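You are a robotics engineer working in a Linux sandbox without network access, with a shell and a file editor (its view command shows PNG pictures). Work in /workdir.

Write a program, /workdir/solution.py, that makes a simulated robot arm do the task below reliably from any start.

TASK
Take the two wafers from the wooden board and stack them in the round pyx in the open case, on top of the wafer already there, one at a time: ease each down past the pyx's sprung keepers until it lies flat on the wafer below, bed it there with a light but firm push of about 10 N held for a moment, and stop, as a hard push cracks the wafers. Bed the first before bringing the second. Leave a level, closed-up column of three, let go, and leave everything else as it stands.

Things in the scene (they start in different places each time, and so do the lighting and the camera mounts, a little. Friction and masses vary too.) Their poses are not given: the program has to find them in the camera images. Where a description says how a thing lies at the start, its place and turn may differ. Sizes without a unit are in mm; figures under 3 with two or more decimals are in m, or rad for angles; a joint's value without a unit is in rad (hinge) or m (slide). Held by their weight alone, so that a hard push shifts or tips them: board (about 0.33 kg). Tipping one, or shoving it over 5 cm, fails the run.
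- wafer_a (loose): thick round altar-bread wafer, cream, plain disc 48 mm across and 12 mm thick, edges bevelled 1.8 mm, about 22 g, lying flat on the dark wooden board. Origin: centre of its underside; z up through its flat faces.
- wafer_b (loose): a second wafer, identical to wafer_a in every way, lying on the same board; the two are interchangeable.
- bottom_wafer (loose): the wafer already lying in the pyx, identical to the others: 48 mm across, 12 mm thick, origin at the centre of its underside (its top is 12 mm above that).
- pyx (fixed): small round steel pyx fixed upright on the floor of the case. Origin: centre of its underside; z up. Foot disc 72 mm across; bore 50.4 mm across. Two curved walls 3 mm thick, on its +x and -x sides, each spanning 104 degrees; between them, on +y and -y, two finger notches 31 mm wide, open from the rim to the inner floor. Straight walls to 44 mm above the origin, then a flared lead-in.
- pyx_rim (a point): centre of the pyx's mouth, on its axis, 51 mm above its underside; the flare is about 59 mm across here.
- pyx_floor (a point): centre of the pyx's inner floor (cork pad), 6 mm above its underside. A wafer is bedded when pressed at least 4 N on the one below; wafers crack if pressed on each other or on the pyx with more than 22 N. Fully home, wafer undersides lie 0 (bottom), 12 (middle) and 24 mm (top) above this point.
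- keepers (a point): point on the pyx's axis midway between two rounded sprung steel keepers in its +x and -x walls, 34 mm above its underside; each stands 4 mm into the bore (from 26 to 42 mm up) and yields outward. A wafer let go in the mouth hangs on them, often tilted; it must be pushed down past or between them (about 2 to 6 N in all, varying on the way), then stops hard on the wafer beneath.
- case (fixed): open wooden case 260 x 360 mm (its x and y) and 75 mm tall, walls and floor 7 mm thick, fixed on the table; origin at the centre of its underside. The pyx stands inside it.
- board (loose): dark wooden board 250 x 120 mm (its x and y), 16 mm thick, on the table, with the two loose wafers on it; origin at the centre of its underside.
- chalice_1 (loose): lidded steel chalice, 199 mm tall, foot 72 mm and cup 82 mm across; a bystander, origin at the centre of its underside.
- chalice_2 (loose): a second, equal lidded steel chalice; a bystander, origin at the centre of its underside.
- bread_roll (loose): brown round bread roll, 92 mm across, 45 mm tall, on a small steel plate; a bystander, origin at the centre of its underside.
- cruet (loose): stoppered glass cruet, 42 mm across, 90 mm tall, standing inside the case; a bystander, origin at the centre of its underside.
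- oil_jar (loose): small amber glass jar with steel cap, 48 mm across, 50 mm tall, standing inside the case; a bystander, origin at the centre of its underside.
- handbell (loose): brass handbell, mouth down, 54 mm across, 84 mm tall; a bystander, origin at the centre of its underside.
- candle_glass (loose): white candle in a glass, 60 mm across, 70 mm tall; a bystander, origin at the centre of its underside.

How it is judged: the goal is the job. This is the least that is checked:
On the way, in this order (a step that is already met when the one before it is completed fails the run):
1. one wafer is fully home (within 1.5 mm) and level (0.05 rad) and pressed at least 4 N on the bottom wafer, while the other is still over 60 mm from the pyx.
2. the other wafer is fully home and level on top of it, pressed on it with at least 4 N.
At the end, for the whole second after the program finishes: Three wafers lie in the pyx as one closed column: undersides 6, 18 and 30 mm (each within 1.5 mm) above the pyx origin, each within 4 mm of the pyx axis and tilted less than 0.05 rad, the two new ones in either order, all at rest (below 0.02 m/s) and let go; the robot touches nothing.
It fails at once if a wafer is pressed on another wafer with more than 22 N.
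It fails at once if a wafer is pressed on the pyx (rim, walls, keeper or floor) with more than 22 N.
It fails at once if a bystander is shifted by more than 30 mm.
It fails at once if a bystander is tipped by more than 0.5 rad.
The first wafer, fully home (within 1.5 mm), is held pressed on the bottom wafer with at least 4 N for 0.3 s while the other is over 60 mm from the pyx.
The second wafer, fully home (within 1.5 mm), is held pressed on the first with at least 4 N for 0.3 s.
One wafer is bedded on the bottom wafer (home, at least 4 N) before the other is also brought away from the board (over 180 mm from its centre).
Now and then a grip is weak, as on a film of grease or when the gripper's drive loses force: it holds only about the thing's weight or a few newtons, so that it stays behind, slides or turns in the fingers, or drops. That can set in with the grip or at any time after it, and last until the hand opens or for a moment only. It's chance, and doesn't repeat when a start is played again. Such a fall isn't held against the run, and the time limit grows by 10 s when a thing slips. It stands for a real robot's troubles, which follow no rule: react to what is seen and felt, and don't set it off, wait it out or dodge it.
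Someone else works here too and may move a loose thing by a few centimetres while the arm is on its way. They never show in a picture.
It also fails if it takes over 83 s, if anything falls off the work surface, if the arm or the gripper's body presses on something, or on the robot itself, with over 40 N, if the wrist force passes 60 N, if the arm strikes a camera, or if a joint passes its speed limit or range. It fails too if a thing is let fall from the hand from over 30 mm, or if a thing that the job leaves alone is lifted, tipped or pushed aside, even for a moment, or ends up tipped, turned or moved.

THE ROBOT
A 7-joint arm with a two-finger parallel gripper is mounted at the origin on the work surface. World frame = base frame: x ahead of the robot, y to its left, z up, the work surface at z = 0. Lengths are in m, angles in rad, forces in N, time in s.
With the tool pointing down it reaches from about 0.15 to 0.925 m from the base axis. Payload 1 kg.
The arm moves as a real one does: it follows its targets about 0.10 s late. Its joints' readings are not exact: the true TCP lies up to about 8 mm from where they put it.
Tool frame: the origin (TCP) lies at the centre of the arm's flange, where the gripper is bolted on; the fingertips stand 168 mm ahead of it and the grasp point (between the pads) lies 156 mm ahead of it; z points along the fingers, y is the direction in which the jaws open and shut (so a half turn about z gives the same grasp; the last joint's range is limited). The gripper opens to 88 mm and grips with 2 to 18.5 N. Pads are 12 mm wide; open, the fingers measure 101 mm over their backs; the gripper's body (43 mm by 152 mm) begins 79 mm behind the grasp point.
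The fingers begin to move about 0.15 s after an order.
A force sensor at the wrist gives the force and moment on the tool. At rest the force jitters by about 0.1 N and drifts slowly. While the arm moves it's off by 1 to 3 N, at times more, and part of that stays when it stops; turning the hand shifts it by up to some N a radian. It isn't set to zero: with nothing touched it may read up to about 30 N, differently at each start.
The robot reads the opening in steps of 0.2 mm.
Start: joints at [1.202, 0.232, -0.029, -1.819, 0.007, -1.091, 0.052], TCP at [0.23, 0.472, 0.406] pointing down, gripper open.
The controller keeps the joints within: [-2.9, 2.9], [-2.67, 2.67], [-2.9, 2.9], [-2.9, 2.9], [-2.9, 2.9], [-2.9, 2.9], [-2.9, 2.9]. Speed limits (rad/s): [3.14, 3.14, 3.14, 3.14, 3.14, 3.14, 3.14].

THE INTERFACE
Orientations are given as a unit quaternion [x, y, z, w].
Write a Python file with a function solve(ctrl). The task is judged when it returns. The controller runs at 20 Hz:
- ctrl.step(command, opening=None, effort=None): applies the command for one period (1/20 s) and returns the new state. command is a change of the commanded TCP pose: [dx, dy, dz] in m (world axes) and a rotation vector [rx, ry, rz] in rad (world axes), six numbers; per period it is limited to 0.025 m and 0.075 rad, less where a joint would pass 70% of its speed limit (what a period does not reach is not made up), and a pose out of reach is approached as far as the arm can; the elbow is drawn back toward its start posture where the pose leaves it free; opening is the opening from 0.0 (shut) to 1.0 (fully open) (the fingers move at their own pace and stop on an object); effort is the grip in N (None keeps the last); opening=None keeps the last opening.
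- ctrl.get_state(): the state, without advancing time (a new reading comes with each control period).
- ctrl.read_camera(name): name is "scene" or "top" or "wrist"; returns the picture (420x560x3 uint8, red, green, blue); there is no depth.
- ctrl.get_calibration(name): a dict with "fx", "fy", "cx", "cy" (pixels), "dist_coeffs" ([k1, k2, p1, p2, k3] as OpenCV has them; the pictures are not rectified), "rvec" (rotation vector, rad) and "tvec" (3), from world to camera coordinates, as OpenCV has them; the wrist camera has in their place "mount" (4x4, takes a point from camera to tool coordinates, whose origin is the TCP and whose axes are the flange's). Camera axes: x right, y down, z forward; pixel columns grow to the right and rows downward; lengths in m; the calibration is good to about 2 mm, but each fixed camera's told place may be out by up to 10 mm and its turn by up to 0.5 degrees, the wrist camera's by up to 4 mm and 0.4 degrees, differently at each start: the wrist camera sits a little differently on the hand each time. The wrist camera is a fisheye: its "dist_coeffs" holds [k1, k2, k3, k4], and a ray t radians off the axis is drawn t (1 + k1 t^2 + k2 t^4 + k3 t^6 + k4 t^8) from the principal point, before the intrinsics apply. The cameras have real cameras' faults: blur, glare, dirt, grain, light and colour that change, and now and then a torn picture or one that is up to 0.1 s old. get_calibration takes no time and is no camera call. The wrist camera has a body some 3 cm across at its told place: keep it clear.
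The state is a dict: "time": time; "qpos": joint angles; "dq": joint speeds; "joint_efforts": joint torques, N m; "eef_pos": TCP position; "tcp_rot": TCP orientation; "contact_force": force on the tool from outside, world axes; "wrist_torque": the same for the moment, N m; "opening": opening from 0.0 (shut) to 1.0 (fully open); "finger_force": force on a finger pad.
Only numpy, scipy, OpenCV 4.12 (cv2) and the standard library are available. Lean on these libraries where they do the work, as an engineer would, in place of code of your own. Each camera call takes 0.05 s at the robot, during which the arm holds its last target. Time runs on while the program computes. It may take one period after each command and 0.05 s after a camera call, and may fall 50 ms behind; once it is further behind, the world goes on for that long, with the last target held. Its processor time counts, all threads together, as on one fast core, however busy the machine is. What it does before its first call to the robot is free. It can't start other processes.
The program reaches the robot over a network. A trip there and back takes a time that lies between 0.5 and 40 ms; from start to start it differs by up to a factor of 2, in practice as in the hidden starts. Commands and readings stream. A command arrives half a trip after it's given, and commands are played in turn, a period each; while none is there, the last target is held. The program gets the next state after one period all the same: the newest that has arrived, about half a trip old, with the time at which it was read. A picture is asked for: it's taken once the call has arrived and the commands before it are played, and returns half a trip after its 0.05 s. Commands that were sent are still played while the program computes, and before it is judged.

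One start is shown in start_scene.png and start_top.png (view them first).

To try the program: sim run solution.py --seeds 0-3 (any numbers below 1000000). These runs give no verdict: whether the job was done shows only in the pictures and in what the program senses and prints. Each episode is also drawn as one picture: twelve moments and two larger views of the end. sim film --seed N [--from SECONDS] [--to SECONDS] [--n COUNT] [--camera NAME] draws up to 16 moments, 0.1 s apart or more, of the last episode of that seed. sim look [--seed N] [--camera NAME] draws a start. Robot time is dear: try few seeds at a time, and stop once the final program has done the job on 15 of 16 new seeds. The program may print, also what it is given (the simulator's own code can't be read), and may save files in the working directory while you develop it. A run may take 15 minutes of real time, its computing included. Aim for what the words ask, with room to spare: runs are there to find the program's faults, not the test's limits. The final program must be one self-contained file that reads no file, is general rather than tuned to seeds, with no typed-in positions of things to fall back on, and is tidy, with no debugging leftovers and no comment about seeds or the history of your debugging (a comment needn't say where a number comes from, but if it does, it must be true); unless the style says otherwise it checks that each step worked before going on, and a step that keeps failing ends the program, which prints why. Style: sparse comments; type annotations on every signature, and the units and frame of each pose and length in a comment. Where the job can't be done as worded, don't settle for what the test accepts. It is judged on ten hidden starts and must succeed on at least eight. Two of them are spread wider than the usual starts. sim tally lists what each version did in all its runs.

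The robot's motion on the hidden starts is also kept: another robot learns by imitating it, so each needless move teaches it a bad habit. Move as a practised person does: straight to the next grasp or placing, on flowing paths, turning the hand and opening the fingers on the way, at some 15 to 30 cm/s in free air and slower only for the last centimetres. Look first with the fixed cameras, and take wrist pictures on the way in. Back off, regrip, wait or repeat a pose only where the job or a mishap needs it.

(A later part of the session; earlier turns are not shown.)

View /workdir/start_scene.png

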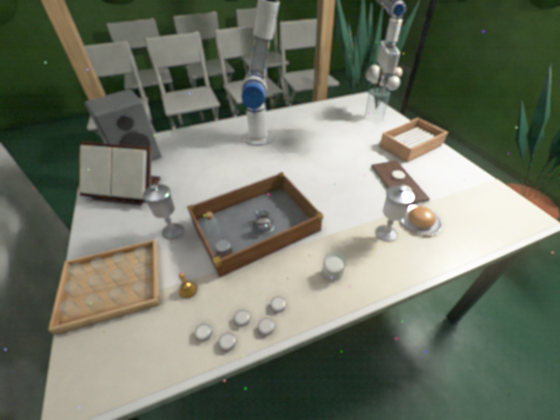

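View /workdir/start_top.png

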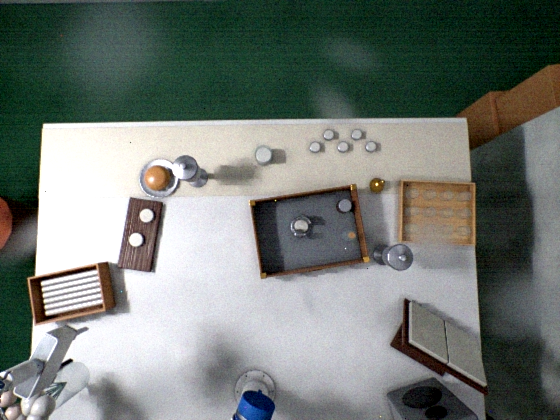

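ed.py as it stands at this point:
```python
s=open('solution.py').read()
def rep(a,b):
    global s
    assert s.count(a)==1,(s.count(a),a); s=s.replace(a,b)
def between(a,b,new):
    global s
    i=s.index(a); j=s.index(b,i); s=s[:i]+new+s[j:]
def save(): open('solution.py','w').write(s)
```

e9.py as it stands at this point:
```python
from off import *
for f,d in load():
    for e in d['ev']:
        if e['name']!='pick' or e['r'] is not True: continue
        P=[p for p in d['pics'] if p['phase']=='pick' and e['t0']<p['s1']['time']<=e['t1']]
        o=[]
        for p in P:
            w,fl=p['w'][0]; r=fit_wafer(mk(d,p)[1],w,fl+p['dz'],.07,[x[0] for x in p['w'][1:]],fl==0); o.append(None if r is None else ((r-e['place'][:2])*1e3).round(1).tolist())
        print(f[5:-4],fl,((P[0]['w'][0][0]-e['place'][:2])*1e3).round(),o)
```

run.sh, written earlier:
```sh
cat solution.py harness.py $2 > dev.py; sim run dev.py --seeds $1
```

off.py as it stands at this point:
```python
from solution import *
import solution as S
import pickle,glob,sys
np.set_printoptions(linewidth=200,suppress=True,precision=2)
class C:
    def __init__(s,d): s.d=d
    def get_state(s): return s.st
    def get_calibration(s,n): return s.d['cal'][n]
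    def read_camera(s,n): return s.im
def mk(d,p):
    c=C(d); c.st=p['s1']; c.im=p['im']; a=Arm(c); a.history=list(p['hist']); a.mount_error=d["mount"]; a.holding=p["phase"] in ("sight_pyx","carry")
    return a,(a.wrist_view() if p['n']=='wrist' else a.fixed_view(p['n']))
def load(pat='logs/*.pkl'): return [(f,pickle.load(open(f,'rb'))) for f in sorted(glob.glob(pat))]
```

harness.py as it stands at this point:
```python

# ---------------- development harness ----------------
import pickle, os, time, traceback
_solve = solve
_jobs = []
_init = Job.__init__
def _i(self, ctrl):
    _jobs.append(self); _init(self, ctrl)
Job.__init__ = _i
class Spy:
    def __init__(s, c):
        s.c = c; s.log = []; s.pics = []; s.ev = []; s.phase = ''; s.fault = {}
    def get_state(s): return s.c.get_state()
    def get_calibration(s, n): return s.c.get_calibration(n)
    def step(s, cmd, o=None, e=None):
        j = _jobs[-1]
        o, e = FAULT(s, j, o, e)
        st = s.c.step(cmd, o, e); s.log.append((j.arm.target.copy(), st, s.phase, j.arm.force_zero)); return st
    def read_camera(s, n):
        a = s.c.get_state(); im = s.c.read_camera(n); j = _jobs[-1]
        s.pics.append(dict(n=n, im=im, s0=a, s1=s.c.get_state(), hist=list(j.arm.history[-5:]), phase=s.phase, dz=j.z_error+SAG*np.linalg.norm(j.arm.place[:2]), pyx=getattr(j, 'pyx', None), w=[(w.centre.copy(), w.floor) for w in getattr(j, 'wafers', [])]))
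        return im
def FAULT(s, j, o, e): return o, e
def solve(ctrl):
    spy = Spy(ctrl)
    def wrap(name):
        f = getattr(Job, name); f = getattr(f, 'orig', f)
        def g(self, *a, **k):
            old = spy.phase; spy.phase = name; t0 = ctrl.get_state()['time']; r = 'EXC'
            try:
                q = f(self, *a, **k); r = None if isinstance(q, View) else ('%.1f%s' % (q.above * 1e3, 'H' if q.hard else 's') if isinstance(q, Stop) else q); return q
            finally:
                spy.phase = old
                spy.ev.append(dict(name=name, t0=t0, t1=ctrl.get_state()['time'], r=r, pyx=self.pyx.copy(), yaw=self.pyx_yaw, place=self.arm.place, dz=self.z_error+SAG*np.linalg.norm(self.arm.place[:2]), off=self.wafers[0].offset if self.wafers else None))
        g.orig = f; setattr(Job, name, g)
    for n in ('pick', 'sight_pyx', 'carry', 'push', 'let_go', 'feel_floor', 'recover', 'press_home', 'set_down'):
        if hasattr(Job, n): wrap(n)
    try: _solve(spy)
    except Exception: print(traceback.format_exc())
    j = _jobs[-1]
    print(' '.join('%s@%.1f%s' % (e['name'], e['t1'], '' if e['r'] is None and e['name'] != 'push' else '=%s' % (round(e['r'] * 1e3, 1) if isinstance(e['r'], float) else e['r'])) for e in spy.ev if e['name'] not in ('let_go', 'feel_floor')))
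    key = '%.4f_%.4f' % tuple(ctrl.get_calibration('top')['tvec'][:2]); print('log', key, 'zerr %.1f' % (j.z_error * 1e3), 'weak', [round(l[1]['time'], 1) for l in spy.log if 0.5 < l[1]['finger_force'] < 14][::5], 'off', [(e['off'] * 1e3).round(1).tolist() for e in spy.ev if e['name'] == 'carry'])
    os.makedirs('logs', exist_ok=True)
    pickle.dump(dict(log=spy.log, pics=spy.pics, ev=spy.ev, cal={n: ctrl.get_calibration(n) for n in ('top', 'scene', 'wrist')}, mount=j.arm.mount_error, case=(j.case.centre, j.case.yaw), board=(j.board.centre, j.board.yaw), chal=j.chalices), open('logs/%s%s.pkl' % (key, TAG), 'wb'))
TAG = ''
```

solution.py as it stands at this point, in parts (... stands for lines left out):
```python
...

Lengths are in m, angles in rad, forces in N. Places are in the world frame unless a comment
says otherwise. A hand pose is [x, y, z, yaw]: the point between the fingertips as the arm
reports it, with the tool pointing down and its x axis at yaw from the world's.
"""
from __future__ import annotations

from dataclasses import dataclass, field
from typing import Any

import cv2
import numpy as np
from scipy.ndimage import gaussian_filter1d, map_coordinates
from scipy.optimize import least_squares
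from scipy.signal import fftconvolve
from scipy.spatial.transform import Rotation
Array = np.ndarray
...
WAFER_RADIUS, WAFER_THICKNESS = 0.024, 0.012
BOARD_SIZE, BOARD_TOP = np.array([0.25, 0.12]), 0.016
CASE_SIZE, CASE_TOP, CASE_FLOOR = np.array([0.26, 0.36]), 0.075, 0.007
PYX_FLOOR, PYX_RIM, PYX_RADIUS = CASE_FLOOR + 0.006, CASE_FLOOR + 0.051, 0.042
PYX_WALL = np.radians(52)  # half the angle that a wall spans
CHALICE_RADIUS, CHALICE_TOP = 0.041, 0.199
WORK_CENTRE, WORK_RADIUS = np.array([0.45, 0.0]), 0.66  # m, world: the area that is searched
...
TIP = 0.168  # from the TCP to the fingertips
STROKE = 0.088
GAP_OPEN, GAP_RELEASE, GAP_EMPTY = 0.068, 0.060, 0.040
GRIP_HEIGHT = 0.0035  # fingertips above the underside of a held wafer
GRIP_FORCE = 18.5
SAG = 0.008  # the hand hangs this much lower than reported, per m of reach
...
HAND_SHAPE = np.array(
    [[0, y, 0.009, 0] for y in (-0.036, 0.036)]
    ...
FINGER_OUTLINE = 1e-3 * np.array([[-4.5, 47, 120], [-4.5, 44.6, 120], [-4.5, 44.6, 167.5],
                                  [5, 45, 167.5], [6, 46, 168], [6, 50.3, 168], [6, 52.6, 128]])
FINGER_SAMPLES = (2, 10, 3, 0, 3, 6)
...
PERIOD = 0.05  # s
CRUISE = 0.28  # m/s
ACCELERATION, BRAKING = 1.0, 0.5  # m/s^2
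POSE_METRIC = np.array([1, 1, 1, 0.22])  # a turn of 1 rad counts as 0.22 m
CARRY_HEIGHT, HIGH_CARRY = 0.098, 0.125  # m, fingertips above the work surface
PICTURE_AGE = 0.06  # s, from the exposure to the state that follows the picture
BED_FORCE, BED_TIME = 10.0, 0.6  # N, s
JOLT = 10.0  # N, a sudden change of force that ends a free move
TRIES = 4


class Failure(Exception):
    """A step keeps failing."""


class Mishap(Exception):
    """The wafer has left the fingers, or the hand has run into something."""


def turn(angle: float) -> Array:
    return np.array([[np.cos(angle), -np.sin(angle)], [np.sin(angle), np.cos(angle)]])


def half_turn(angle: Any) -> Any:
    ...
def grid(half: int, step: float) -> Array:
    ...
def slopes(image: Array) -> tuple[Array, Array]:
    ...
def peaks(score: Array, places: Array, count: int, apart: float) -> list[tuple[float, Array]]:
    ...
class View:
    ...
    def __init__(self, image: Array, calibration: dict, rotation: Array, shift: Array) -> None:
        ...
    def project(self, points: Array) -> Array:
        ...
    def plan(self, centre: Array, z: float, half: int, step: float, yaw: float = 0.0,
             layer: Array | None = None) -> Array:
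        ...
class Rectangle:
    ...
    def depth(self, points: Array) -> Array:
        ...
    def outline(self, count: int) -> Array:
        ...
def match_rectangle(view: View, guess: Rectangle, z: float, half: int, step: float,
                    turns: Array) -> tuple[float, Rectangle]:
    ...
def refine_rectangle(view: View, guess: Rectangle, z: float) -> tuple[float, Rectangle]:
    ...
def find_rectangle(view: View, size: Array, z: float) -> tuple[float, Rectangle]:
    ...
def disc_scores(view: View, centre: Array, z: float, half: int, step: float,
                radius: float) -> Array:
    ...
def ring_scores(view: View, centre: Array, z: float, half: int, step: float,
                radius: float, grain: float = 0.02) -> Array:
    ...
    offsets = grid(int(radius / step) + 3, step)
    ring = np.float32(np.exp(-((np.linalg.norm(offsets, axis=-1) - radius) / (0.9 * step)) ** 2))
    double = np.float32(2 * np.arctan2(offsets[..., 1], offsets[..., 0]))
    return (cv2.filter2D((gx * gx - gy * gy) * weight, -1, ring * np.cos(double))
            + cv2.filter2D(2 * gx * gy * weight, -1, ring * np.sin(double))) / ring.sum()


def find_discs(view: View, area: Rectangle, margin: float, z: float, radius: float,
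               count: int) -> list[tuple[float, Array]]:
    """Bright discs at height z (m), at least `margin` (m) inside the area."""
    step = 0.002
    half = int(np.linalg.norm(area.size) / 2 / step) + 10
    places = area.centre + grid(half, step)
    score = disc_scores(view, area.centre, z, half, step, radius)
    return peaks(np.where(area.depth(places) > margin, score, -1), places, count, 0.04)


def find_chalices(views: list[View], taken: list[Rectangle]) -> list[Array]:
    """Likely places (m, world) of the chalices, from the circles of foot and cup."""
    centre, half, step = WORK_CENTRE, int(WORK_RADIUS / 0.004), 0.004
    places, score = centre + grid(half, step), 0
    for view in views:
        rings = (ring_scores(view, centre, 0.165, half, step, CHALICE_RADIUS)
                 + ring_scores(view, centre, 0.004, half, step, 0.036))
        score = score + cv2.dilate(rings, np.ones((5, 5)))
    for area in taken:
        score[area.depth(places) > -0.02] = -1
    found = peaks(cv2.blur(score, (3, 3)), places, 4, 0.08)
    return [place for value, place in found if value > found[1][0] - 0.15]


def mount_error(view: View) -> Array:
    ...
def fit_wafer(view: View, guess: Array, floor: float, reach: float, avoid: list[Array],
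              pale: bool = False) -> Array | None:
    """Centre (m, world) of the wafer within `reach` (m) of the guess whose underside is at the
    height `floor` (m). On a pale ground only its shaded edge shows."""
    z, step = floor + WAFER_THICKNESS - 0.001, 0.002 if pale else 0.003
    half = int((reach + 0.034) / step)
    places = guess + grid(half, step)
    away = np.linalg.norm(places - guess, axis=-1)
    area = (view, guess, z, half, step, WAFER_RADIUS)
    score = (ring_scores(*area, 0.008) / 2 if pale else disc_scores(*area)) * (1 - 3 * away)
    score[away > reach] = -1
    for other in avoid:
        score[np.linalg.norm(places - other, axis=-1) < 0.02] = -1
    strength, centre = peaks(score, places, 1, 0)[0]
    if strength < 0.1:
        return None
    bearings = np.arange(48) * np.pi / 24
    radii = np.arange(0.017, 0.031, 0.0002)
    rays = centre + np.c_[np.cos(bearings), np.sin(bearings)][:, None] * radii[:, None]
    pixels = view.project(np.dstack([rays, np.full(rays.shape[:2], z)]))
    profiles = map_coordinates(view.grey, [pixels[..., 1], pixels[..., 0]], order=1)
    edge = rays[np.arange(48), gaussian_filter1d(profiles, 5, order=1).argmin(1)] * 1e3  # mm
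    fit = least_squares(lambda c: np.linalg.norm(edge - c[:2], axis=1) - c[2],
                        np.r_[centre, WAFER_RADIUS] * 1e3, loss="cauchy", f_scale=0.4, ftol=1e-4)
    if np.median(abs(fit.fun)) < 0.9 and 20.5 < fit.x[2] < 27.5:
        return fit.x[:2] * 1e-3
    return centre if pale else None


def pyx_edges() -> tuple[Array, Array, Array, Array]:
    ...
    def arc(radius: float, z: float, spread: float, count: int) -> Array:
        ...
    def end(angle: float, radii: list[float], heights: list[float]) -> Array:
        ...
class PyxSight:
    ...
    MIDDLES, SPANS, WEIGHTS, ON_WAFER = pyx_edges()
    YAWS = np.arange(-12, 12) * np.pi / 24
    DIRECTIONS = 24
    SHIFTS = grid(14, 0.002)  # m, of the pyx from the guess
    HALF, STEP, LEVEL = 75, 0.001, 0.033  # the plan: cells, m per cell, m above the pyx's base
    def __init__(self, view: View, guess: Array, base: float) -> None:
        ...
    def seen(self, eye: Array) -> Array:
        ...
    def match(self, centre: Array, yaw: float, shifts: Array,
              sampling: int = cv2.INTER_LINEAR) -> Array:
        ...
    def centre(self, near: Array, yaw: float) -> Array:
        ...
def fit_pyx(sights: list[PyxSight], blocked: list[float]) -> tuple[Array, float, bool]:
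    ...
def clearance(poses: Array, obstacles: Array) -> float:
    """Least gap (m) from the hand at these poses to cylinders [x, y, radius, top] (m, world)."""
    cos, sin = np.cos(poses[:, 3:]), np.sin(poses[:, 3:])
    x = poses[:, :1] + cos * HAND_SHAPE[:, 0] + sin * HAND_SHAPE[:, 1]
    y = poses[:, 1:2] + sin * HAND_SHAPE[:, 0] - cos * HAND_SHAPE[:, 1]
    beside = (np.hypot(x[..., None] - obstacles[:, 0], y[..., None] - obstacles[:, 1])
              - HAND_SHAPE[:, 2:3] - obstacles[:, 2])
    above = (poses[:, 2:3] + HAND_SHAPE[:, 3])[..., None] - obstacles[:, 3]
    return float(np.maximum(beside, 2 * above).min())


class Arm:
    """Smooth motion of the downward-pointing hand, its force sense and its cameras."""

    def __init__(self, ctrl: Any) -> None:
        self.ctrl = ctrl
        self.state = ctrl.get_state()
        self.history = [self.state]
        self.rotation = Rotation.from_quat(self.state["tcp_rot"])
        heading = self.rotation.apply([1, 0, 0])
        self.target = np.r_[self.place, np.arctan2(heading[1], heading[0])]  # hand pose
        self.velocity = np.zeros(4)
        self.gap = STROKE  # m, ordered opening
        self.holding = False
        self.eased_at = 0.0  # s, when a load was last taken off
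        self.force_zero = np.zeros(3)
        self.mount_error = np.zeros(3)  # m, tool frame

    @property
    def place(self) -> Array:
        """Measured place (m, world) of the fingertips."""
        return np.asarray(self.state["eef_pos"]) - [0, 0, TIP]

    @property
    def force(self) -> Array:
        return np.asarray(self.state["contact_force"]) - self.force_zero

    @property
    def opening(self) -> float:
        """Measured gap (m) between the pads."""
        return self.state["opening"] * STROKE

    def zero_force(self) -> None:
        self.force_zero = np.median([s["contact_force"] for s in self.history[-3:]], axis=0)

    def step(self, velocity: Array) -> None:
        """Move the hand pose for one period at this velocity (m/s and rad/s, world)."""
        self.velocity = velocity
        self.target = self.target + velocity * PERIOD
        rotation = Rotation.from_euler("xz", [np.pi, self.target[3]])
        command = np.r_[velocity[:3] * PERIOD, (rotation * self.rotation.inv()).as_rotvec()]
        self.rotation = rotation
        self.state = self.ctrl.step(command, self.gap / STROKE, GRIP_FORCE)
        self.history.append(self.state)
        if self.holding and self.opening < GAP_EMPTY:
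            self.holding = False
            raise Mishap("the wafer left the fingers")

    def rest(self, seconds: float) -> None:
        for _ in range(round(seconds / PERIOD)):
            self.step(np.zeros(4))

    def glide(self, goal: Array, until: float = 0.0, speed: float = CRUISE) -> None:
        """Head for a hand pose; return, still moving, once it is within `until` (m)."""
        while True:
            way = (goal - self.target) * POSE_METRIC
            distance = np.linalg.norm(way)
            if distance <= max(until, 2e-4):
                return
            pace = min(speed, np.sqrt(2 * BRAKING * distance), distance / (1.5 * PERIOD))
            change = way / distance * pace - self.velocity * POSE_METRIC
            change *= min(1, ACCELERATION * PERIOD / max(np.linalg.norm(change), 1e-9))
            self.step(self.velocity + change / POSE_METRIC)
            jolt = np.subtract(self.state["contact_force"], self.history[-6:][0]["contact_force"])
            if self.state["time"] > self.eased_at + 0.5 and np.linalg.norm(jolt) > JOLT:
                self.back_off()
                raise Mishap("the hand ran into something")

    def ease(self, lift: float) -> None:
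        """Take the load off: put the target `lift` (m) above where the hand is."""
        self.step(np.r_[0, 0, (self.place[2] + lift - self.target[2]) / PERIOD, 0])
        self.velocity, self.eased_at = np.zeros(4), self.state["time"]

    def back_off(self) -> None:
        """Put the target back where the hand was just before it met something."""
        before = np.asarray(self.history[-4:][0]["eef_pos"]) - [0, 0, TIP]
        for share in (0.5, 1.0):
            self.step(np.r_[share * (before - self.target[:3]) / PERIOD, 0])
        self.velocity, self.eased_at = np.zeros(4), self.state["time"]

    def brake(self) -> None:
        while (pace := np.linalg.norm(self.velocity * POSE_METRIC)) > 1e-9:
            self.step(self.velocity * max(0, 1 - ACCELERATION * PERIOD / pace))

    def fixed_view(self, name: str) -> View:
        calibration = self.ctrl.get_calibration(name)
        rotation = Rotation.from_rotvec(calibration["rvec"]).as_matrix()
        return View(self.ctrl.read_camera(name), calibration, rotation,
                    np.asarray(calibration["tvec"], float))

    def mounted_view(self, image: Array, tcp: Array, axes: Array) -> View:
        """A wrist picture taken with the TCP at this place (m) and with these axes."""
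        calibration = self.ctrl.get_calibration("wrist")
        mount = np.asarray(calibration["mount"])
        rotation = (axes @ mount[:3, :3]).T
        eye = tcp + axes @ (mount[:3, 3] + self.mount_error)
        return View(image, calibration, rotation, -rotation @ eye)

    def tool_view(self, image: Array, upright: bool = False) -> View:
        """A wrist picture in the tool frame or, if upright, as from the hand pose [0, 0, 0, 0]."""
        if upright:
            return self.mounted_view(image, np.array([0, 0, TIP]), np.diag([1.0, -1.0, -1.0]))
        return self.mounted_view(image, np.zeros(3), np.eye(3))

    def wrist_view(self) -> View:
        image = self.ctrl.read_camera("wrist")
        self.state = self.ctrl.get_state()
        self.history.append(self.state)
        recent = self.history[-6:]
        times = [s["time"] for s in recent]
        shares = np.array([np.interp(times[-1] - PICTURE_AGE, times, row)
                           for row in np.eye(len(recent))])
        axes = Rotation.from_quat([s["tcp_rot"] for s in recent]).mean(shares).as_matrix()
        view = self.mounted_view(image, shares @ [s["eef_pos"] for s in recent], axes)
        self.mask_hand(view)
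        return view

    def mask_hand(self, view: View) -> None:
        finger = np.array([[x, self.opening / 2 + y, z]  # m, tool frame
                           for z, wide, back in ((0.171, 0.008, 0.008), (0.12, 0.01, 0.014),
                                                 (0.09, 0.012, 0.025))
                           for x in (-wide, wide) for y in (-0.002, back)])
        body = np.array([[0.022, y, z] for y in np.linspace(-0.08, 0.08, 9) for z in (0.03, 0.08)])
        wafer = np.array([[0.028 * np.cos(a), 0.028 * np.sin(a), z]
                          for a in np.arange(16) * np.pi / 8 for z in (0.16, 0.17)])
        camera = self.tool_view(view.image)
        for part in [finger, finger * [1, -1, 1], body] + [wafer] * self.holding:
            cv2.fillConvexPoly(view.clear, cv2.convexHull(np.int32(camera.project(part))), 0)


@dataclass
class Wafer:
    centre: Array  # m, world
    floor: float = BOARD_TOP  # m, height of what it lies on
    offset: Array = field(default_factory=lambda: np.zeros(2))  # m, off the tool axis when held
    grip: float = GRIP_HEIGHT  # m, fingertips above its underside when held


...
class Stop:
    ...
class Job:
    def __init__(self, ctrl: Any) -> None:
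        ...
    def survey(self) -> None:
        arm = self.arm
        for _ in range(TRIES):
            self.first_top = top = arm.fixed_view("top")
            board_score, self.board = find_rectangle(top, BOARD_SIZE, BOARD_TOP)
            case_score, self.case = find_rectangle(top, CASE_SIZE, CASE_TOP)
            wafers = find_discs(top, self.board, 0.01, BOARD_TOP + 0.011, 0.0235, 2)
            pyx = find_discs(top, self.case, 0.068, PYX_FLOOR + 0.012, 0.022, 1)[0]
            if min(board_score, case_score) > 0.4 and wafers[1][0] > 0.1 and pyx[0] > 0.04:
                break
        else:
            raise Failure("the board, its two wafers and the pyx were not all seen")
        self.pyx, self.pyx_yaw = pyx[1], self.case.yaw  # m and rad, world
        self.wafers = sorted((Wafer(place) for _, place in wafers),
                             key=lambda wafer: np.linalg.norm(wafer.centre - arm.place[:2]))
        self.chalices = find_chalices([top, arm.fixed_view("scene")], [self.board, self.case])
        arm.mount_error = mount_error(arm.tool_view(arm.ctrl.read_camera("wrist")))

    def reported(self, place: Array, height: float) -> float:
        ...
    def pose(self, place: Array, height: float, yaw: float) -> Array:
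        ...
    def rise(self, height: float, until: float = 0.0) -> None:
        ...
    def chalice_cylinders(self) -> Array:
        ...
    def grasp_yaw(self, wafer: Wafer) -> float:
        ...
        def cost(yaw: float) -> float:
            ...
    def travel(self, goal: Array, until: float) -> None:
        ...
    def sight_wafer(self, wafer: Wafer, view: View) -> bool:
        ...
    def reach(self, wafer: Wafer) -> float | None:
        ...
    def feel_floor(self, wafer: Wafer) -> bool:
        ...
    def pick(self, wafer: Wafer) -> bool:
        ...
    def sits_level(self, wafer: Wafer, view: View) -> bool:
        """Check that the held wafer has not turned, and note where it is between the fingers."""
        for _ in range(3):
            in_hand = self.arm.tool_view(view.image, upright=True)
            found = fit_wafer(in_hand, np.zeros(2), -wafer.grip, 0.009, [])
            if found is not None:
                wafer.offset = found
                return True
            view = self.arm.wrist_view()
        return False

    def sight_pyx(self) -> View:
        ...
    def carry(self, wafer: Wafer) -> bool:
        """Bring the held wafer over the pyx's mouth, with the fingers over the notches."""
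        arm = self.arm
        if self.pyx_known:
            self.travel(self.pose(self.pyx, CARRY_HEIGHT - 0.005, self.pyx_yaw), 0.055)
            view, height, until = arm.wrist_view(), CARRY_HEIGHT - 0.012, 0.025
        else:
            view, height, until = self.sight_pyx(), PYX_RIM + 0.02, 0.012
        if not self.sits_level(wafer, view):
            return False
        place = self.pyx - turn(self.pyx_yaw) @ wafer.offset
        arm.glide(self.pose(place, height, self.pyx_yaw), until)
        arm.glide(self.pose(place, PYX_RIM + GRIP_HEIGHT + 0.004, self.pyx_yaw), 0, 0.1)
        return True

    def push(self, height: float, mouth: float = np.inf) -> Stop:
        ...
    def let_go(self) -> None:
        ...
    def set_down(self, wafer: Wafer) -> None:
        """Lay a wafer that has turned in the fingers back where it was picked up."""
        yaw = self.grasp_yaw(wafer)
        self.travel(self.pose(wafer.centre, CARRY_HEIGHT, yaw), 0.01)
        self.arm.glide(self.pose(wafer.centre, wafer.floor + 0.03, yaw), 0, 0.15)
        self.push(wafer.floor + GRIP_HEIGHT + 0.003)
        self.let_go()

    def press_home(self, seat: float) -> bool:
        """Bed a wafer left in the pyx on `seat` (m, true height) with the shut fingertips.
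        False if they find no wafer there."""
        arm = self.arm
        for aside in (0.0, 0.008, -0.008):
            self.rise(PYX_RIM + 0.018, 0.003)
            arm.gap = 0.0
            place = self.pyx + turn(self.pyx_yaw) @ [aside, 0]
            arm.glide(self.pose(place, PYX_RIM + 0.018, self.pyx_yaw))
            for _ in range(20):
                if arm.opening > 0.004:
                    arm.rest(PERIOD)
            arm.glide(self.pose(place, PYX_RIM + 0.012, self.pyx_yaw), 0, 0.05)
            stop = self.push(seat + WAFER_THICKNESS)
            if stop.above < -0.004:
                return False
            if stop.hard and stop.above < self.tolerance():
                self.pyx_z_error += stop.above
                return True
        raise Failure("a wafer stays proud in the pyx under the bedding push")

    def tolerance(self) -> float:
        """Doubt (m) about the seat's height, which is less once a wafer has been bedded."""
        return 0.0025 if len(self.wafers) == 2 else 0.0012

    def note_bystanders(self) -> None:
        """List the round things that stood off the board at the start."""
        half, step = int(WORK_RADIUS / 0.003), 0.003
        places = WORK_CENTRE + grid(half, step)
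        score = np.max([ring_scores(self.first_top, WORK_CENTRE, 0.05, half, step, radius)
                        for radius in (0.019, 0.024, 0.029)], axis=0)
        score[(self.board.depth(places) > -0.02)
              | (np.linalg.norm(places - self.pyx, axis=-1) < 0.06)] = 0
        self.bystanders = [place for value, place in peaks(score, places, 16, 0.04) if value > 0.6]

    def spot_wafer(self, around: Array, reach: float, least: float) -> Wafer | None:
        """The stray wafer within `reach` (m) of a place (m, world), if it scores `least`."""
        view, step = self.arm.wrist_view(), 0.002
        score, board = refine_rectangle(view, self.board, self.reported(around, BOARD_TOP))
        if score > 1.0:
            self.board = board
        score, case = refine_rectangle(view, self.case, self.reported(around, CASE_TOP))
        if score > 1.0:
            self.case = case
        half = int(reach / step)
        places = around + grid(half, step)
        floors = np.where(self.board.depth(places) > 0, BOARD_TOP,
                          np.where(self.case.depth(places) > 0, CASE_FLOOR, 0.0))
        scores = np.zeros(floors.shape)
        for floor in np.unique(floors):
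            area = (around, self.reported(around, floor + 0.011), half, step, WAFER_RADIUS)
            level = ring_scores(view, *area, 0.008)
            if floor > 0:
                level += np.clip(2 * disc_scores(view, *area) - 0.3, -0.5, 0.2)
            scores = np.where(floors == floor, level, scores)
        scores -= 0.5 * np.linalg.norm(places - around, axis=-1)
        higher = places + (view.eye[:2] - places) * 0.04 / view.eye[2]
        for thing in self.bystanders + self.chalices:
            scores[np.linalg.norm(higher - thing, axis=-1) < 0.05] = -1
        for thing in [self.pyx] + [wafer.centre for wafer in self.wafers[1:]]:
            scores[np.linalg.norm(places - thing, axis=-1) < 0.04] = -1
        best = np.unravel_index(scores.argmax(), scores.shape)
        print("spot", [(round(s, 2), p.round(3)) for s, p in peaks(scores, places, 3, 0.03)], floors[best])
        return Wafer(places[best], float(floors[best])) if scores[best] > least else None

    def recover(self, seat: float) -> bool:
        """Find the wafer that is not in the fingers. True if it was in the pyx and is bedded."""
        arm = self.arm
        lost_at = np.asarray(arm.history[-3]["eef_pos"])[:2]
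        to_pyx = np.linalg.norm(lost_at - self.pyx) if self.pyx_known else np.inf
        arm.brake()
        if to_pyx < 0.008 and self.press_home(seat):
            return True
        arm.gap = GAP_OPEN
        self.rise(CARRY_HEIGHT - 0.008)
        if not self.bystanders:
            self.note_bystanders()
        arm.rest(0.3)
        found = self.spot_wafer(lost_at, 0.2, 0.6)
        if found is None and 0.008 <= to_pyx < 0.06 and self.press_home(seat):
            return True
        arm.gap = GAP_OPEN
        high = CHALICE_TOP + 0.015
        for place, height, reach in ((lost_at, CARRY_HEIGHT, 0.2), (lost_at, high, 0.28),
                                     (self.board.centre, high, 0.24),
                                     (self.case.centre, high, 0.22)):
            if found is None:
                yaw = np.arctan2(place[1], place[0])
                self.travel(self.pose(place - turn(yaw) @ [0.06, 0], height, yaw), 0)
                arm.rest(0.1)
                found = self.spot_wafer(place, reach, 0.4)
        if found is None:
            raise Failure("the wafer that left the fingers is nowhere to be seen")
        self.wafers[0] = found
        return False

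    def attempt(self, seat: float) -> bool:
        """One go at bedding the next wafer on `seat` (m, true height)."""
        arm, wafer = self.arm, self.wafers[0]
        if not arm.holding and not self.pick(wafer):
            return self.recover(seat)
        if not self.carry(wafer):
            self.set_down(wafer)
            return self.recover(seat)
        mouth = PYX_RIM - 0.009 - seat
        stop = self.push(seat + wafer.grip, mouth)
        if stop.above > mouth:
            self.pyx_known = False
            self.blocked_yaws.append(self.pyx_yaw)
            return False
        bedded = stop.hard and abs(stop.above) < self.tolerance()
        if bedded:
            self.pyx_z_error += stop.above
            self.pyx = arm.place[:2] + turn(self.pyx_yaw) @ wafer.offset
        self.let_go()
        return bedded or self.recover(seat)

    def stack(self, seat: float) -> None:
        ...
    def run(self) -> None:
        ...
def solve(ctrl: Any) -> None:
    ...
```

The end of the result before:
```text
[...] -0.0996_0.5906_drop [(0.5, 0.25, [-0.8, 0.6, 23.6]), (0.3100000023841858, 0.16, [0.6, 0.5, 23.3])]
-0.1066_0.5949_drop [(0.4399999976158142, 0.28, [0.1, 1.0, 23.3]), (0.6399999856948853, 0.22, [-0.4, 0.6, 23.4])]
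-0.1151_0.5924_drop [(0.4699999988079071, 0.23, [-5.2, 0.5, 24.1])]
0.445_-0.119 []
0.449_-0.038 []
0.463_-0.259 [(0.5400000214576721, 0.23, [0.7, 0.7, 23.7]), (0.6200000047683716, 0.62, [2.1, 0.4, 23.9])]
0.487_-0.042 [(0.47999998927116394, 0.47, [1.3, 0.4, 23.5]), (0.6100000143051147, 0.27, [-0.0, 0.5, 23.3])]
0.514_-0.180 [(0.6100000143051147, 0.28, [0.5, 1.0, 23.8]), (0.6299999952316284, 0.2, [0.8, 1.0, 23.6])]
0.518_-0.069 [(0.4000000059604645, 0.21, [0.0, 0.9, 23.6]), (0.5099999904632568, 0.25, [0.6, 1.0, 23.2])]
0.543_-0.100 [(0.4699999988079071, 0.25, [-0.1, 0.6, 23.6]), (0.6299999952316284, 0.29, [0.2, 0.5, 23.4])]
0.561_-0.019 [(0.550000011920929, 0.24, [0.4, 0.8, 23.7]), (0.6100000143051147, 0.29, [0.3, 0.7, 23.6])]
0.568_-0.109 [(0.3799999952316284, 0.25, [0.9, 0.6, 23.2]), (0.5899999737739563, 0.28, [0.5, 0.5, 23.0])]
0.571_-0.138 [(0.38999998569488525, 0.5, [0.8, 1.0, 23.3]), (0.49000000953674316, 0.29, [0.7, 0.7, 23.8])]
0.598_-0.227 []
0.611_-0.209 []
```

```bash
cd /workdir; cat > e11.py <<'E'
from off import *
I=[]
for f,d in load():
    for e in d['ev']:
        if e['name']=='carry' and e['r'] is True:
            p=[p for p in d['pics'] if p['s1']['time']<e['t1']][-1]; a,v=mk(d,p); u=a.tool_view(v.image,True)
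            ol=S.least_squares; res=[]
            def ls(*a,**k): r=ol(*a,**k); res.append((r,a[0].__closure__[0].cell_contents)); return r
            S.least_squares=ls; r=fit_wafer(u,np.zeros(2),-.0035,.009,[]); S.least_squares=ol
            im=u.plan(np.zeros(2),.0075,150,.00025,layer=v.image)[:,:,::-1].copy(); im=cv2.normalize(im,None,0,255,cv2.NORM_MINMAX)
            for q in res[0][1]: cv2.circle(im,tuple((q*4+150).round().astype(int)),1,(0,0,255),-1)
            cv2.circle(im,(152,153),94,(0,255,0)); cv2.putText(im,str(res[0][0].x.round(1)),(3,14),0,.5,(0,255,255)); I.append(im)
while len(I)%6: I.append(I[0]*0)
cv2.imwrite('v0.png',np.vstack([np.hstack(I[k:k+6]) for k in range(0,len(I),6)]))
E
python3 e11.py
```

View /workdir/v0.png

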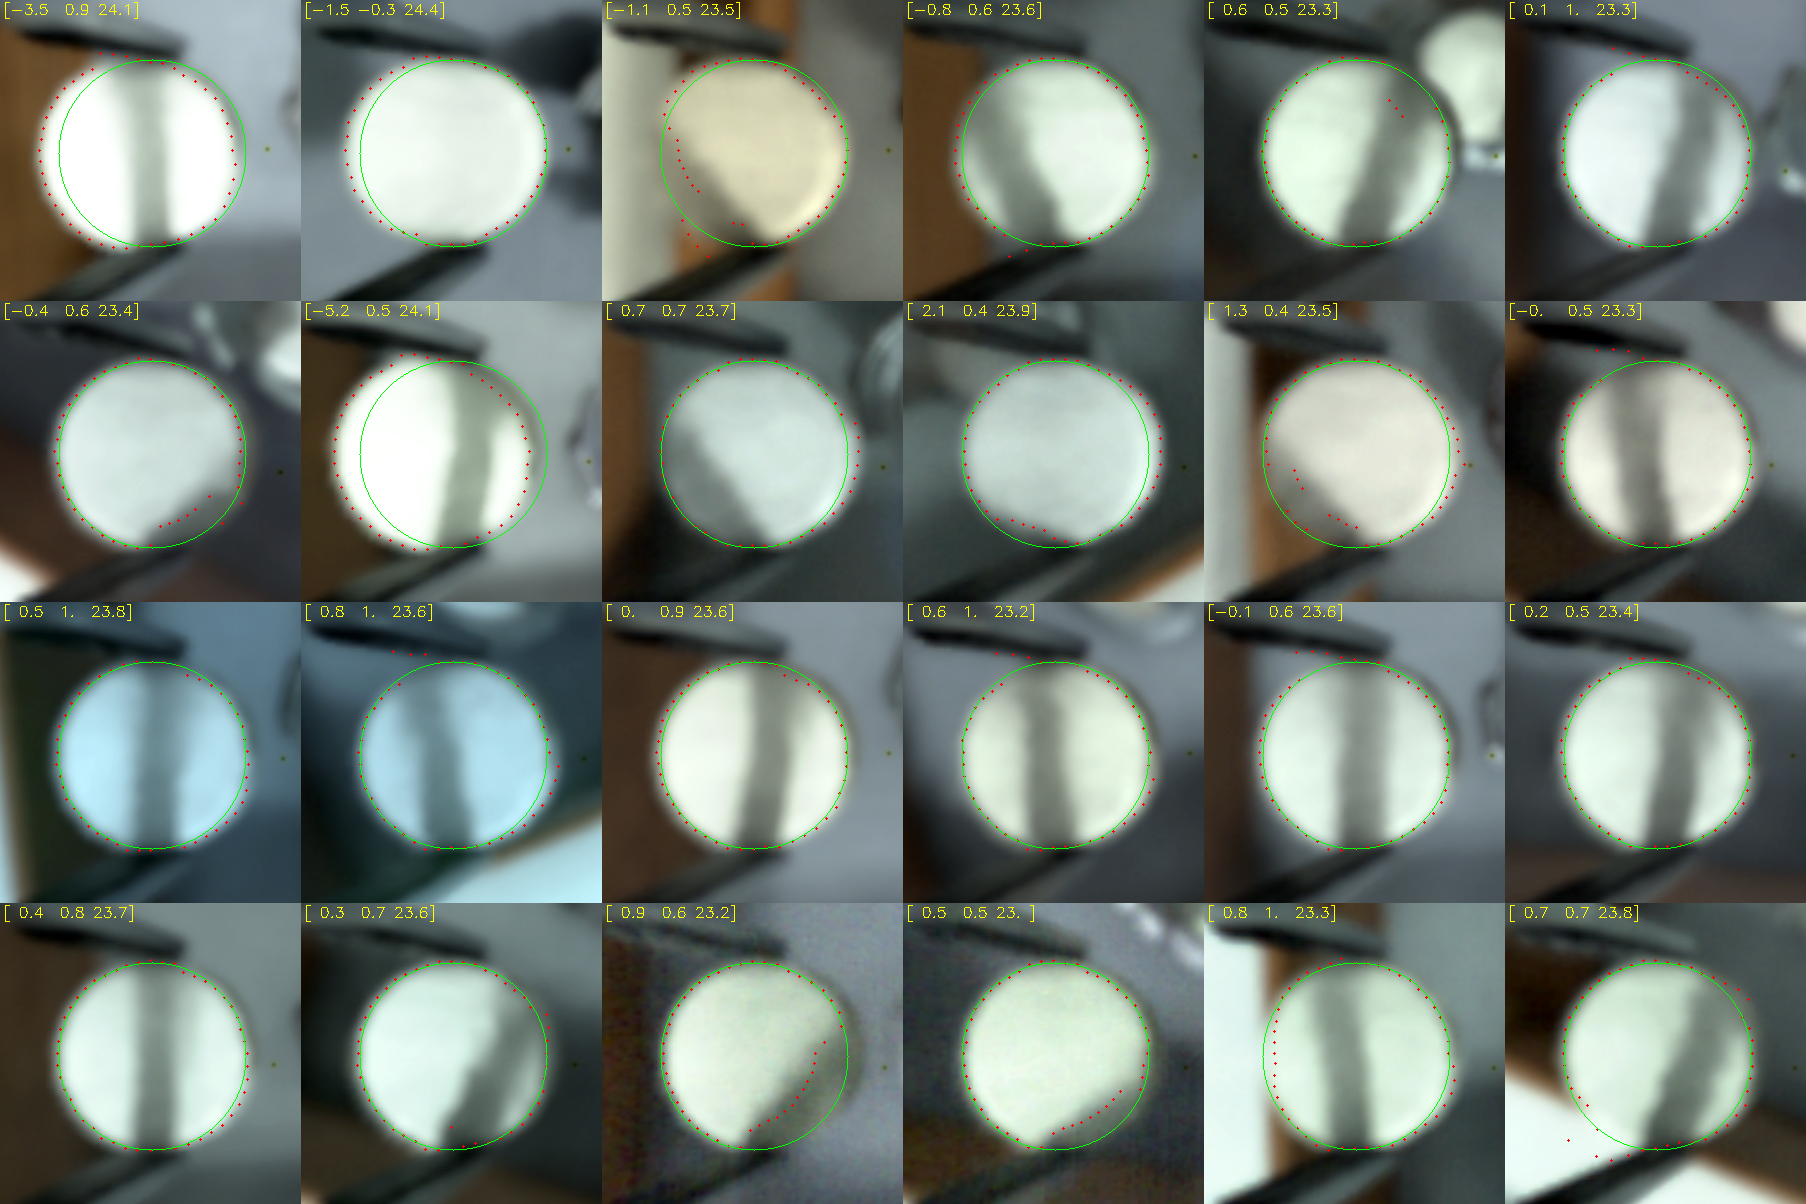

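```bash
cd /workdir; python3 - <<'E'
from ed import *
between("    fit = least_squares(lambda c","    return centre if pale",'''    side = (view.eye[:2] - centre) * 9 / (view.eye[2] - z)  # mm, where the lower edge appears
    facing = np.outer((edge - centre * 1e3) @ side > 0, side)

    def misfit(shape: Array) -> Array:
        """Errors (mm) of [x, y, radius (mm), share of the side that is as bright as the top]."""
        gaps = np.linalg.norm(edge - shape[:2] - shape[3] * facing, axis=1) - shape[2]
        return np.r_[gaps, np.full(6, (shape[2] - 23.4) / 2), shape[3]]

    fit = least_squares(misfit, np.r_[centre * 1e3, 23.4, 0.2], loss="cauchy", f_scale=0.4,
                        bounds=([-np.inf, -np.inf, 20.5, 0], [np.inf, np.inf, 27.5, 1]), ftol=1e-3)
    if np.mean(abs(fit.fun[:48]) < 0.8) > 0.45:
        return fit.x[:2] * 1e-3
''')
save()
E
cat > e12.py <<'E'
from off import *
import time
X=[]
for f,d in load():
    o=[]
    for e in d['ev']:
        if e['name']=='carry' and e['r'] is not False and e['r']!='EXC':
          q=[]
          for p in [p for p in d['pics'] if e['t0']<p['s1']['time']<e['t1']][-2:]:
            a,v=mk(d,p); u=a.tool_view(v.image,True)
            ol=S.least_squares; res=[]
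            def ls(*a,**k): r=ol(*a,**k); res.append(r); return r
            S.least_squares=ls; t=time.process_time(); r=fit_wafer(u,np.zeros(2),-.0035,.009,[]); t=time.process_time()-t; S.least_squares=ol
            q.append('%s %.2f %dms'%(res[0].x.round(1),np.mean(abs(res[0].fun[:48])<.8),t*1e3))
          o.append(' '.join(q))
    print(f[5:-4],' | '.join(o))
E
OMP_NUM_THREADS=1 python3 e12.py; python3 e9.py | tail -26
```

```text
-0.0876_0.6038_drop [-4.1  1.  23.6  0.3] 0.79 12ms [-4.1  1.  23.6  0.2] 0.81 10ms | [-2.9  0.3 23.3  0.7] 0.83 9ms [-3.   0.3 23.2  0.7] 0.88 13ms
-0.0923_0.5869_drop [-3.1  1.  23.2  0.6] 0.65 10ms [-1.6  0.5 23.4  0.3] 0.56 10ms
-0.0996_0.5906_drop [-0.9  0.6 23.5  0.1] 0.85 10ms [-0.9  0.6 23.5  0.1] 0.83 11ms | [ 0.6  0.5 23.4  0. ] 0.94 13ms
-0.1066_0.5949_drop [ 0.1  1.1 23.2  0. ] 0.79 13ms [ 0.1  1.  23.3  0. ] 0.75 12ms | [-0.4  0.6 23.4  0. ] 0.83 12ms
-0.1151_0.5924_drop [-5.3  0.7 23.8  0.1] 0.81 11ms [-5.4  0.6 23.9  0.1] 0.77 10ms
0.445_-0.119 [ 0.5  1.  23.4  0.1] 0.83 9ms [ 0.5  1.  23.4  0.1] 0.88 11ms | 
0.449_-0.038 [-0.3  0.2 23.2  0.8] 1.00 10ms [-0.2  0.2 23.4  0.8] 0.96 9ms | 
0.463_-0.259 [ 0.5  0.8 23.4  0.1] 0.85 9ms [ 0.4  0.8 23.4  0.2] 0.83 11ms | [ 0.7  0.2 22.9  0.7] 0.81 11ms
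0.487_-0.042 [ 1.6  0.3 23.4  0.2] 0.48 10ms [ 1.   0.3 23.4  0.3] 0.62 12ms | [-0.1  0.6 23.3  0. ] 0.83 7ms
0.514_-0.180 [ 0.4  1.  23.7  0. ] 0.83 13ms [ 0.4  1.  23.8  0. ] 0.88 10ms | [ 0.6  1.  23.4  0.1] 0.77 9ms
0.518_-0.069 [-0.1  0.9 23.6  0. ] 0.92 12ms [-0.1  0.9 23.5  0.1] 0.94 11ms | [ 0.6  1.  23.3  0. ] 0.81 11ms
0.543_-0.100 [-0.2  0.6 23.6  0. ] 0.77 10ms [-0.1  0.6 23.6  0. ] 0.75 10ms | [ 0.2  0.5 23.4  0. ] 0.81 8ms
0.561_-0.019 [ 0.4  0.9 23.7  0. ] 0.90 9ms [ 0.4  0.8 23.7  0. ] 0.88 9ms | [ 0.   0.6 23.4  0.1] 0.79 10ms
0.568_-0.109 [ 1.1  0.8 23.4  0. ] 0.77 12ms [ 1.   0.6 23.2  0. ] 0.73 13ms | [ 0.5  0.5 23.   0. ] 0.79 12ms
0.571_-0.138 [ 3.   0.9 22.9  0. ] 0.58 14ms [ 0.9  1.  23.3  0. ] 0.56 10ms | [ 0.5  0.6 23.6  0.1] 0.75 10ms
0.598_-0.227 [ 0.5  0.9 23.7  0. ] 0.83 12ms [ 0.3  0.8 23.7  0. ] 0.83 9ms | 
0.611_-0.209 [-0.7  1.3 23.7  0.3] 0.79 10ms [-0.5  1.3 23.8  0.2] 0.77 12ms | 
-0.1151_0.5924_drop 0.0 [0. 0.] [[-2.5, -3.0], [-3.3, -2.6], [-4.0, -4.3], [-4.3, -3.1], [-4.0, -3.3], [-3.2, -3.2]]
-0.1151_0.5924_drop 0.016 [ 1. -0.] [[0.3, 0.2], [-0.4, 0.1], [-0.6, 0.8]]
0.445_-0.119 0.016 [8. 7.] [[-0.4, -0.8], [0.1, -0.3], [-0.5, 1.2]]
0.445_-0.119 0.016 [7. 7.] [[0.5, -1.4], [0.0, -0.1], [-0.1, 0.5]]
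0.449_-0.038 0.016 [-10.  15.] [[-0.2, -0.3], [-1.2, -0.3], [-1.1, 0.0]]
0.449_-0.038 0.016 [-10.  18.] [[0.3, -0.5], [-1.0, 0.2], [-1.6, 0.1]]
0.463_-0.259 0.016 [11.  9.] [[-1.0, 1.1], [0.1, -0.1]]
0.463_-0.259 0.016 [10. 10.] [[1.2, 0.5], [-0.4, -0.1]]
0.487_-0.042 0.016 [0. 2.] [[0.1, -0.8], [-0.5, -0.0]]
0.487_-0.042 0.016 [-0.  3.] [[0.0, -3.0], [-0.1, -0.3]]
0.514_-0.180 0.016 [-4. -1.] [[0.2, -0.4], [0.2, -0.2]]
0.514_-0.180 0.016 [-6.  1.] [[0.5, -2.1], [0.4, 0.2]]
0.518_-0.069 0.016 [-2.  6.] [[-0.3, 0.1], [0.1, -0.2]]
0.518_-0.069 0.016 [-3.  5.] [[0.6, -0.2], [0.4, 0.2]]
0.543_-0.100 0.016 [-1. -0.] [[-0.4, -0.4], [0.2, -0.2]]
0.543_-0.100 0.016 [-3.  1.] [[1.4, -0.4], [0.2, 0.2]]
0.561_-0.019 0.016 [-6.  3.] [[0.1, -0.1], [0.3, -0.1]]
0.561_-0.019 0.016 [-7.  1.] [[0.2, -3.3], [-0.1, -0.2]]
0.568_-0.109 0.016 [-6. -2.] [[0.6, 0.9], [0.2, -0.2]]
0.568_-0.109 0.016 [-8.  1.] [[1.5, -0.7], [-0.1, 0.3]]
0.571_-0.138 0.016 [-12.   3.] [[-1.1, 0.5], [0.2, -0.2]]
0.571_-0.138 0.016 [-15.   5.] [[0.6, -1.2], [0.3, -0.4]]
0.598_-0.227 0.016 [-1. -3.] [[-0.3, -0.1], [0.2, -0.1], [0.1, 0.7]]
0.598_-0.227 0.016 [-0. -1.] [[0.6, -0.6], [-0.1, 0.3], [-0.0, 0.8]]
0.611_-0.209 0.016 [6. 6.] [[-0.0, 0.6], [0.2, -0.3], [0.1, 0.8]]
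0.611_-0.209 0.016 [6. 5.] [[0.6, 0.3], [0.4, 0.2], [-0.9, 1.4]]
```

```bash
cd /workdir; python3 - <<'E'
from ed import *
rep("                wafer.offset = found\n","                # The grasp was centred by sight, so a small offset is half noise.\n                wafer.offset = found * [0.5 if abs(found[0]) < 0.002 else 1, 1]\n")
rep("        if not self.sits_level(wafer, view):\n            return False","        if not self.sits_level(wafer, view) and not wafer.regripped:\n            return False")
rep("    grip: float = GRIP_HEIGHT  # m, fingertips above its underside when held\n","    grip: float = GRIP_HEIGHT  # m, fingertips above its underside when held\n    regripped: bool = False\n")
rep("        self.wafers[0] = found\n","        self.wafers[0] = replace(found, regripped=self.wafers[0].regripped)\n")
rep("import dataclass, field","import dataclass, field, replace")
rep("        self.push(wafer.floor + GRIP_HEIGHT + 0.003)\n        self.let_go()","        self.push(wafer.floor + GRIP_HEIGHT + 0.003)\n        self.let_go()\n        wafer.regripped = True")
between("def find_discs(","def find_chalices",'''def find_discs(view: View, area: Rectangle, margin: float, z: float, radius: float,
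               count: int, ring: float | None = None) -> list[tuple[float, Array]]:
    """Bright discs at height z, `margin` inside the area, perhaps within a ring (all in m)."""
    step = 0.002
    half = int(np.linalg.norm(area.size) / 2 / step) + 10
    places = area.centre + grid(half, step)
    score = disc_scores(view, area.centre, z, half, step, radius)
    if ring is not None:
        score += 0.3 * ring_scores(view, area.centre, z + 0.005, half, step, ring)
    return peaks(np.where(area.depth(places) > margin, score, -1), places, count, 0.04)


''')
rep("0.022, 1)[0]","0.022, 1, ring=0.035)[0]")
rep("wafers[1][0] > 0.1 and pyx[0] > 0.04","wafers[1][0] > 0.06 and pyx[0] > 0.1")
rep('''    def fixed_view(self, name: str) -> View:''','''    def still_picture(self, name: str) -> Array:
        """The median of three pictures, which is rid of a torn one and of some grain."""
        a, b, c = (self.ctrl.read_camera(name) for _ in range(3))
        return np.maximum(np.minimum(a, b), np.minimum(np.maximum(a, b), c))

    def fixed_view(self, name: str, image: Array) -> View:''')
rep("""        return View(self.ctrl.read_camera(name), calibration, rotation,
                    np.asarray(calibration["tvec"], float))""","""        return View(image, calibration, rotation, np.asarray(calibration["tvec"], float))""")
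rep('arm.fixed_view("top")','arm.fixed_view("top", arm.still_picture("top"))')
rep('''        self.chalices = find_chalices([top, arm.fixed_view("scene")], [self.board, self.case])
        arm.mount_error = mount_error(arm.tool_view(arm.ctrl.read_camera("wrist")))''','''        scene = arm.fixed_view("scene", arm.ctrl.read_camera("scene"))
        self.chalices = find_chalices([top, scene], [self.board, self.case])
        arm.mount_error = mount_error(arm.tool_view(arm.still_picture("wrist")))''')
between("    def tolerance(","    def note_by","")
rep("if stop.hard and stop.above < self.tolerance():","if stop.hard and stop.above < (0.003 if len(self.wafers) == 2 else 0.0018):")
rep("abs(stop.above) < self.tolerance()","abs(stop.above) < 0.0015")
s_=None
rep("self.rise(PYX_RIM + 0.018, 0.003)","self.rise(PYX_RIM + 0.022, 0.003)")
rep("place, PYX_RIM + 0.018, self.pyx_yaw","place, PYX_RIM + 0.022, self.pyx_yaw")
rep("PYX_RIM + 0.012, self.pyx_yaw), 0, 0.05)","PYX_RIM + 0.014, self.pyx_yaw), 0, 0.05)")
between("    def attempt(","    def run(",'''    def attempt(self, seat: float) -> bool:
        """One go at bedding the next wafer on `seat` (m, true height), holding it throughout."""
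        arm, wafer = self.arm, self.wafers[0]
        if not arm.holding and not self.pick(wafer):
            raise Mishap("the wafer was not picked up")
        if not self.carry(wafer):
            self.set_down(wafer)
            raise Mishap("the wafer had turned in the fingers and was put back")
        mouth = PYX_RIM - 0.009 - seat
        stop = self.push(seat + wafer.grip, mouth)
        if stop.above > mouth:
            self.pyx_known = False
            self.blocked_yaws.append(self.pyx_yaw)
            raise Mishap("the pyx's rim was in the way")
        if not stop.hard or abs(stop.above) > 0.0015:
            self.let_go()
            raise Mishap("the wafer slid or tilted in the fingers on its way down")
        self.pyx_z_error += stop.above
        self.pyx = arm.place[:2] + turn(self.pyx_yaw) @ wafer.offset
        self.let_go()

    def stack(self, seat: float) -> None:
        """Bed the next wafer on `seat` (m, true height), whatever befalls it on the way."""
        lost = False
        for _ in range(TRIES + 1):
            try:
                if not (lost and self.recover(seat)):
                    self.attempt(seat)
                self.wafers.pop(0)
                return
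            except Mishap as mishap:
                print(f"At {self.arm.state['time']:.1f} s {mishap}.")
                lost = not self.arm.holding
        raise Failure(f"a wafer was not bedded in {TRIES + 1} attempts")

''')
rep("def attempt(self, seat: float) -> bool:","def attempt(self, seat: float) -> None:")
rep('''"""The wafer has left the fingers, or the hand has run into something."""''','''"""Something went wrong that another attempt may mend."""''')
rep('''        print("spot", [(round(s, 2), p.round(3)) for s, p in peaks(scores, places, 3, 0.03)], floors[best])\n''','')
save()
E
sed -i "s/a.fixed_view(p\['n'\])/a.fixed_view(p['n'],p['im'])/" off.py
sed -i "s/if 0.5 < l\[1\]\['finger_force'\] < 14\]\[::5\]/if 0.5 < l[1]['finger_force'] < 14 and l[2] != 'pick' and l[1]['opening'] > .4][::10]/" harness.py
mkdir old; mv logs/* old/; bash run.sh 100-107
```

```text
seed 100: ran (21.63 s, 0.3 s of it while the program computed)
  peaks (forces smoothed over 0.04 s; joint_speed as a share of its limit): {'wrist_N': 10.84, 'joint_speed': 0.25}
  printed:
    pick@4.6=True sight_pyx@6.7 carry@7.6=True push@11.4=-0.4H pick@14.7=True carry@16.8=True push@19.5=0.0H
    log -0.1162_0.6067 zerr 0.1 weak [4.2] off [[0.5, 0.3], [0.2, 0.5]]
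seed 101: ran (37.49 s, 0.22 s of it while the program computed)
  peaks (forces smoothed over 0.04 s; joint_speed as a share of its limit): {'wrist_N': 14.82, 'joint_speed': 0.24}
  printed:
    At 15.6 s the wafer slid or tilted in the fingers on its way down.
    At 31.6 s the wafer slid or tilted in the fingers on its way down.
    pick@4.1=True sight_pyx@7.1 carry@7.8=True push@15.4=3.6H push@20.6=-0.7H press_home@20.6=True recover@20.6=True pick@24.4=True carry@27.3=True push@31.3=-3.7H push@35.6=-0.0H press_home@35.6=True recover@35.6=True
    log -0.0931_0.5863 zerr 0.3 weak [3.6, 24.9, 25.4, 25.9, 26.4, 26.9, 27.4, 27.9, 28.4] off [[2.9, 0.5], [0.6, 0.7]]
seed 102: ran (27.07 s, 0.25 s of it while the program computed)
  peaks (forces smoothed over 0.04 s; joint_speed as a share of its limit): {'wrist_N': 9.7, 'joint_speed': 0.18}
  printed:
    At 21.2 s the wafer slid or tilted in the fingers on its way down.
    pick@4.3=True sight_pyx@7.0 carry@7.6=True push@11.3=-0.3H pick@15.3=True carry@18.0=True push@20.9=-4.0s push@25.2=-0.1H press_home@25.2=True recover@25.2=True
    log -0.0974_0.6222 zerr 0.2 weak [3.9, 15.8, 16.3, 16.8, 17.3, 17.9, 18.4, 18.9, 19.4] off [[0.4, 0.9], [0.8, 0.7]]
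seed 103: ran (22.43 s, 0.17 s of it while the program computed)
  peaks (forces smoothed over 0.04 s; joint_speed as a share of its limit): {'wrist_N': 10.41, 'joint_speed': 0.21}
  printed:
    pick@4.6=True sight_pyx@6.8 carry@7.5=True push@11.2=-0.4H pick@14.9=True carry@17.3=True push@20.3=0.0H
    log -0.0872_0.5873 zerr -0.0 weak [4.1] off [[-0.0, 1.1], [1.0, 0.5]]
seed 104: ran (22.43 s, 0.2 s of it while the program computed)
  peaks (forces smoothed over 0.04 s; joint_speed as a share of its limit): {'wrist_N': 11.31, 'joint_speed': 0.19}
  printed:
    pick@4.3=True sight_pyx@6.3 carry@7.1=True push@11.7=-0.5H pick@15.2=True carry@17.4=True push@20.3=-0.0H
    log -0.1127_0.5932 zerr 0.2 weak [3.9] off [[0.5, 0.7], [0.2, 0.5]]
seed 105: ran (21.94 s, 0.42 s of it while the program computed)
  peaks (forces smoothed over 0.04 s; joint_speed as a share of its limit): {'wrist_N': 11.5, 'joint_speed': 0.17}
  printed:
    pick@4.3=True sight_pyx@6.6 carry@7.2=True push@11.4=-0.8H pick@14.8=True carry@17.0=True push@19.8=0.6H
    log -0.0797_0.6145 zerr 0.0 weak [3.8] off [[0.1, 1.0], [0.4, 1.1]]
seed 106: ran (21.98 s, 0.2 s of it while the program computed)
  peaks (forces smoothed over 0.04 s; joint_speed as a share of its limit): {'wrist_N': 10.85, 'joint_speed': 0.29}
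  printed:
    pick@4.7=True sight_pyx@6.7 carry@7.5=True push@11.4=-0.5H pick@14.8=True carry@16.9=True push@19.9=0.1H
    log -0.0805_0.6095 zerr 0.0 weak [4.2] off [[0.7, 0.5], [0.6, 0.8]]
seed 107: ran (21.95 s, 0.17 s of it while the program computed)
  peaks (forces smoothed over 0.04 s; joint_speed as a share of its limit): {'wrist_N': 10.88, 'joint_speed': 0.27}
  printed:
    pick@4.0=True sight_pyx@6.2 carry@7.2=True push@10.9=-0.3H pick@14.5=True carry@16.9=True push@19.8=0.0H
    log -0.1217_0.5935 zerr 0.1 weak [3.5] off [[0.4, 0.4], [0.4, 0.9]]
seed 100 drawn, picture: /workdir/pics/film_35_100.png
seed 101 drawn, picture: /workdir/pics/film_35_101.png
seed 102 drawn, picture: /workdir/pics/film_35_102.png
seed 103 drawn, picture: /workdir/pics/film_35_103.png
seed 104 drawn, picture: /workdir/pics/film_35_104.png
seed 105 drawn, picture: /workdir/pics/film_35_105.png
seed 106 drawn, picture: /workdir/pics/film_35_106.png
seed 107 drawn, picture: /workdir/pics/film_35_107.png
8 run
```

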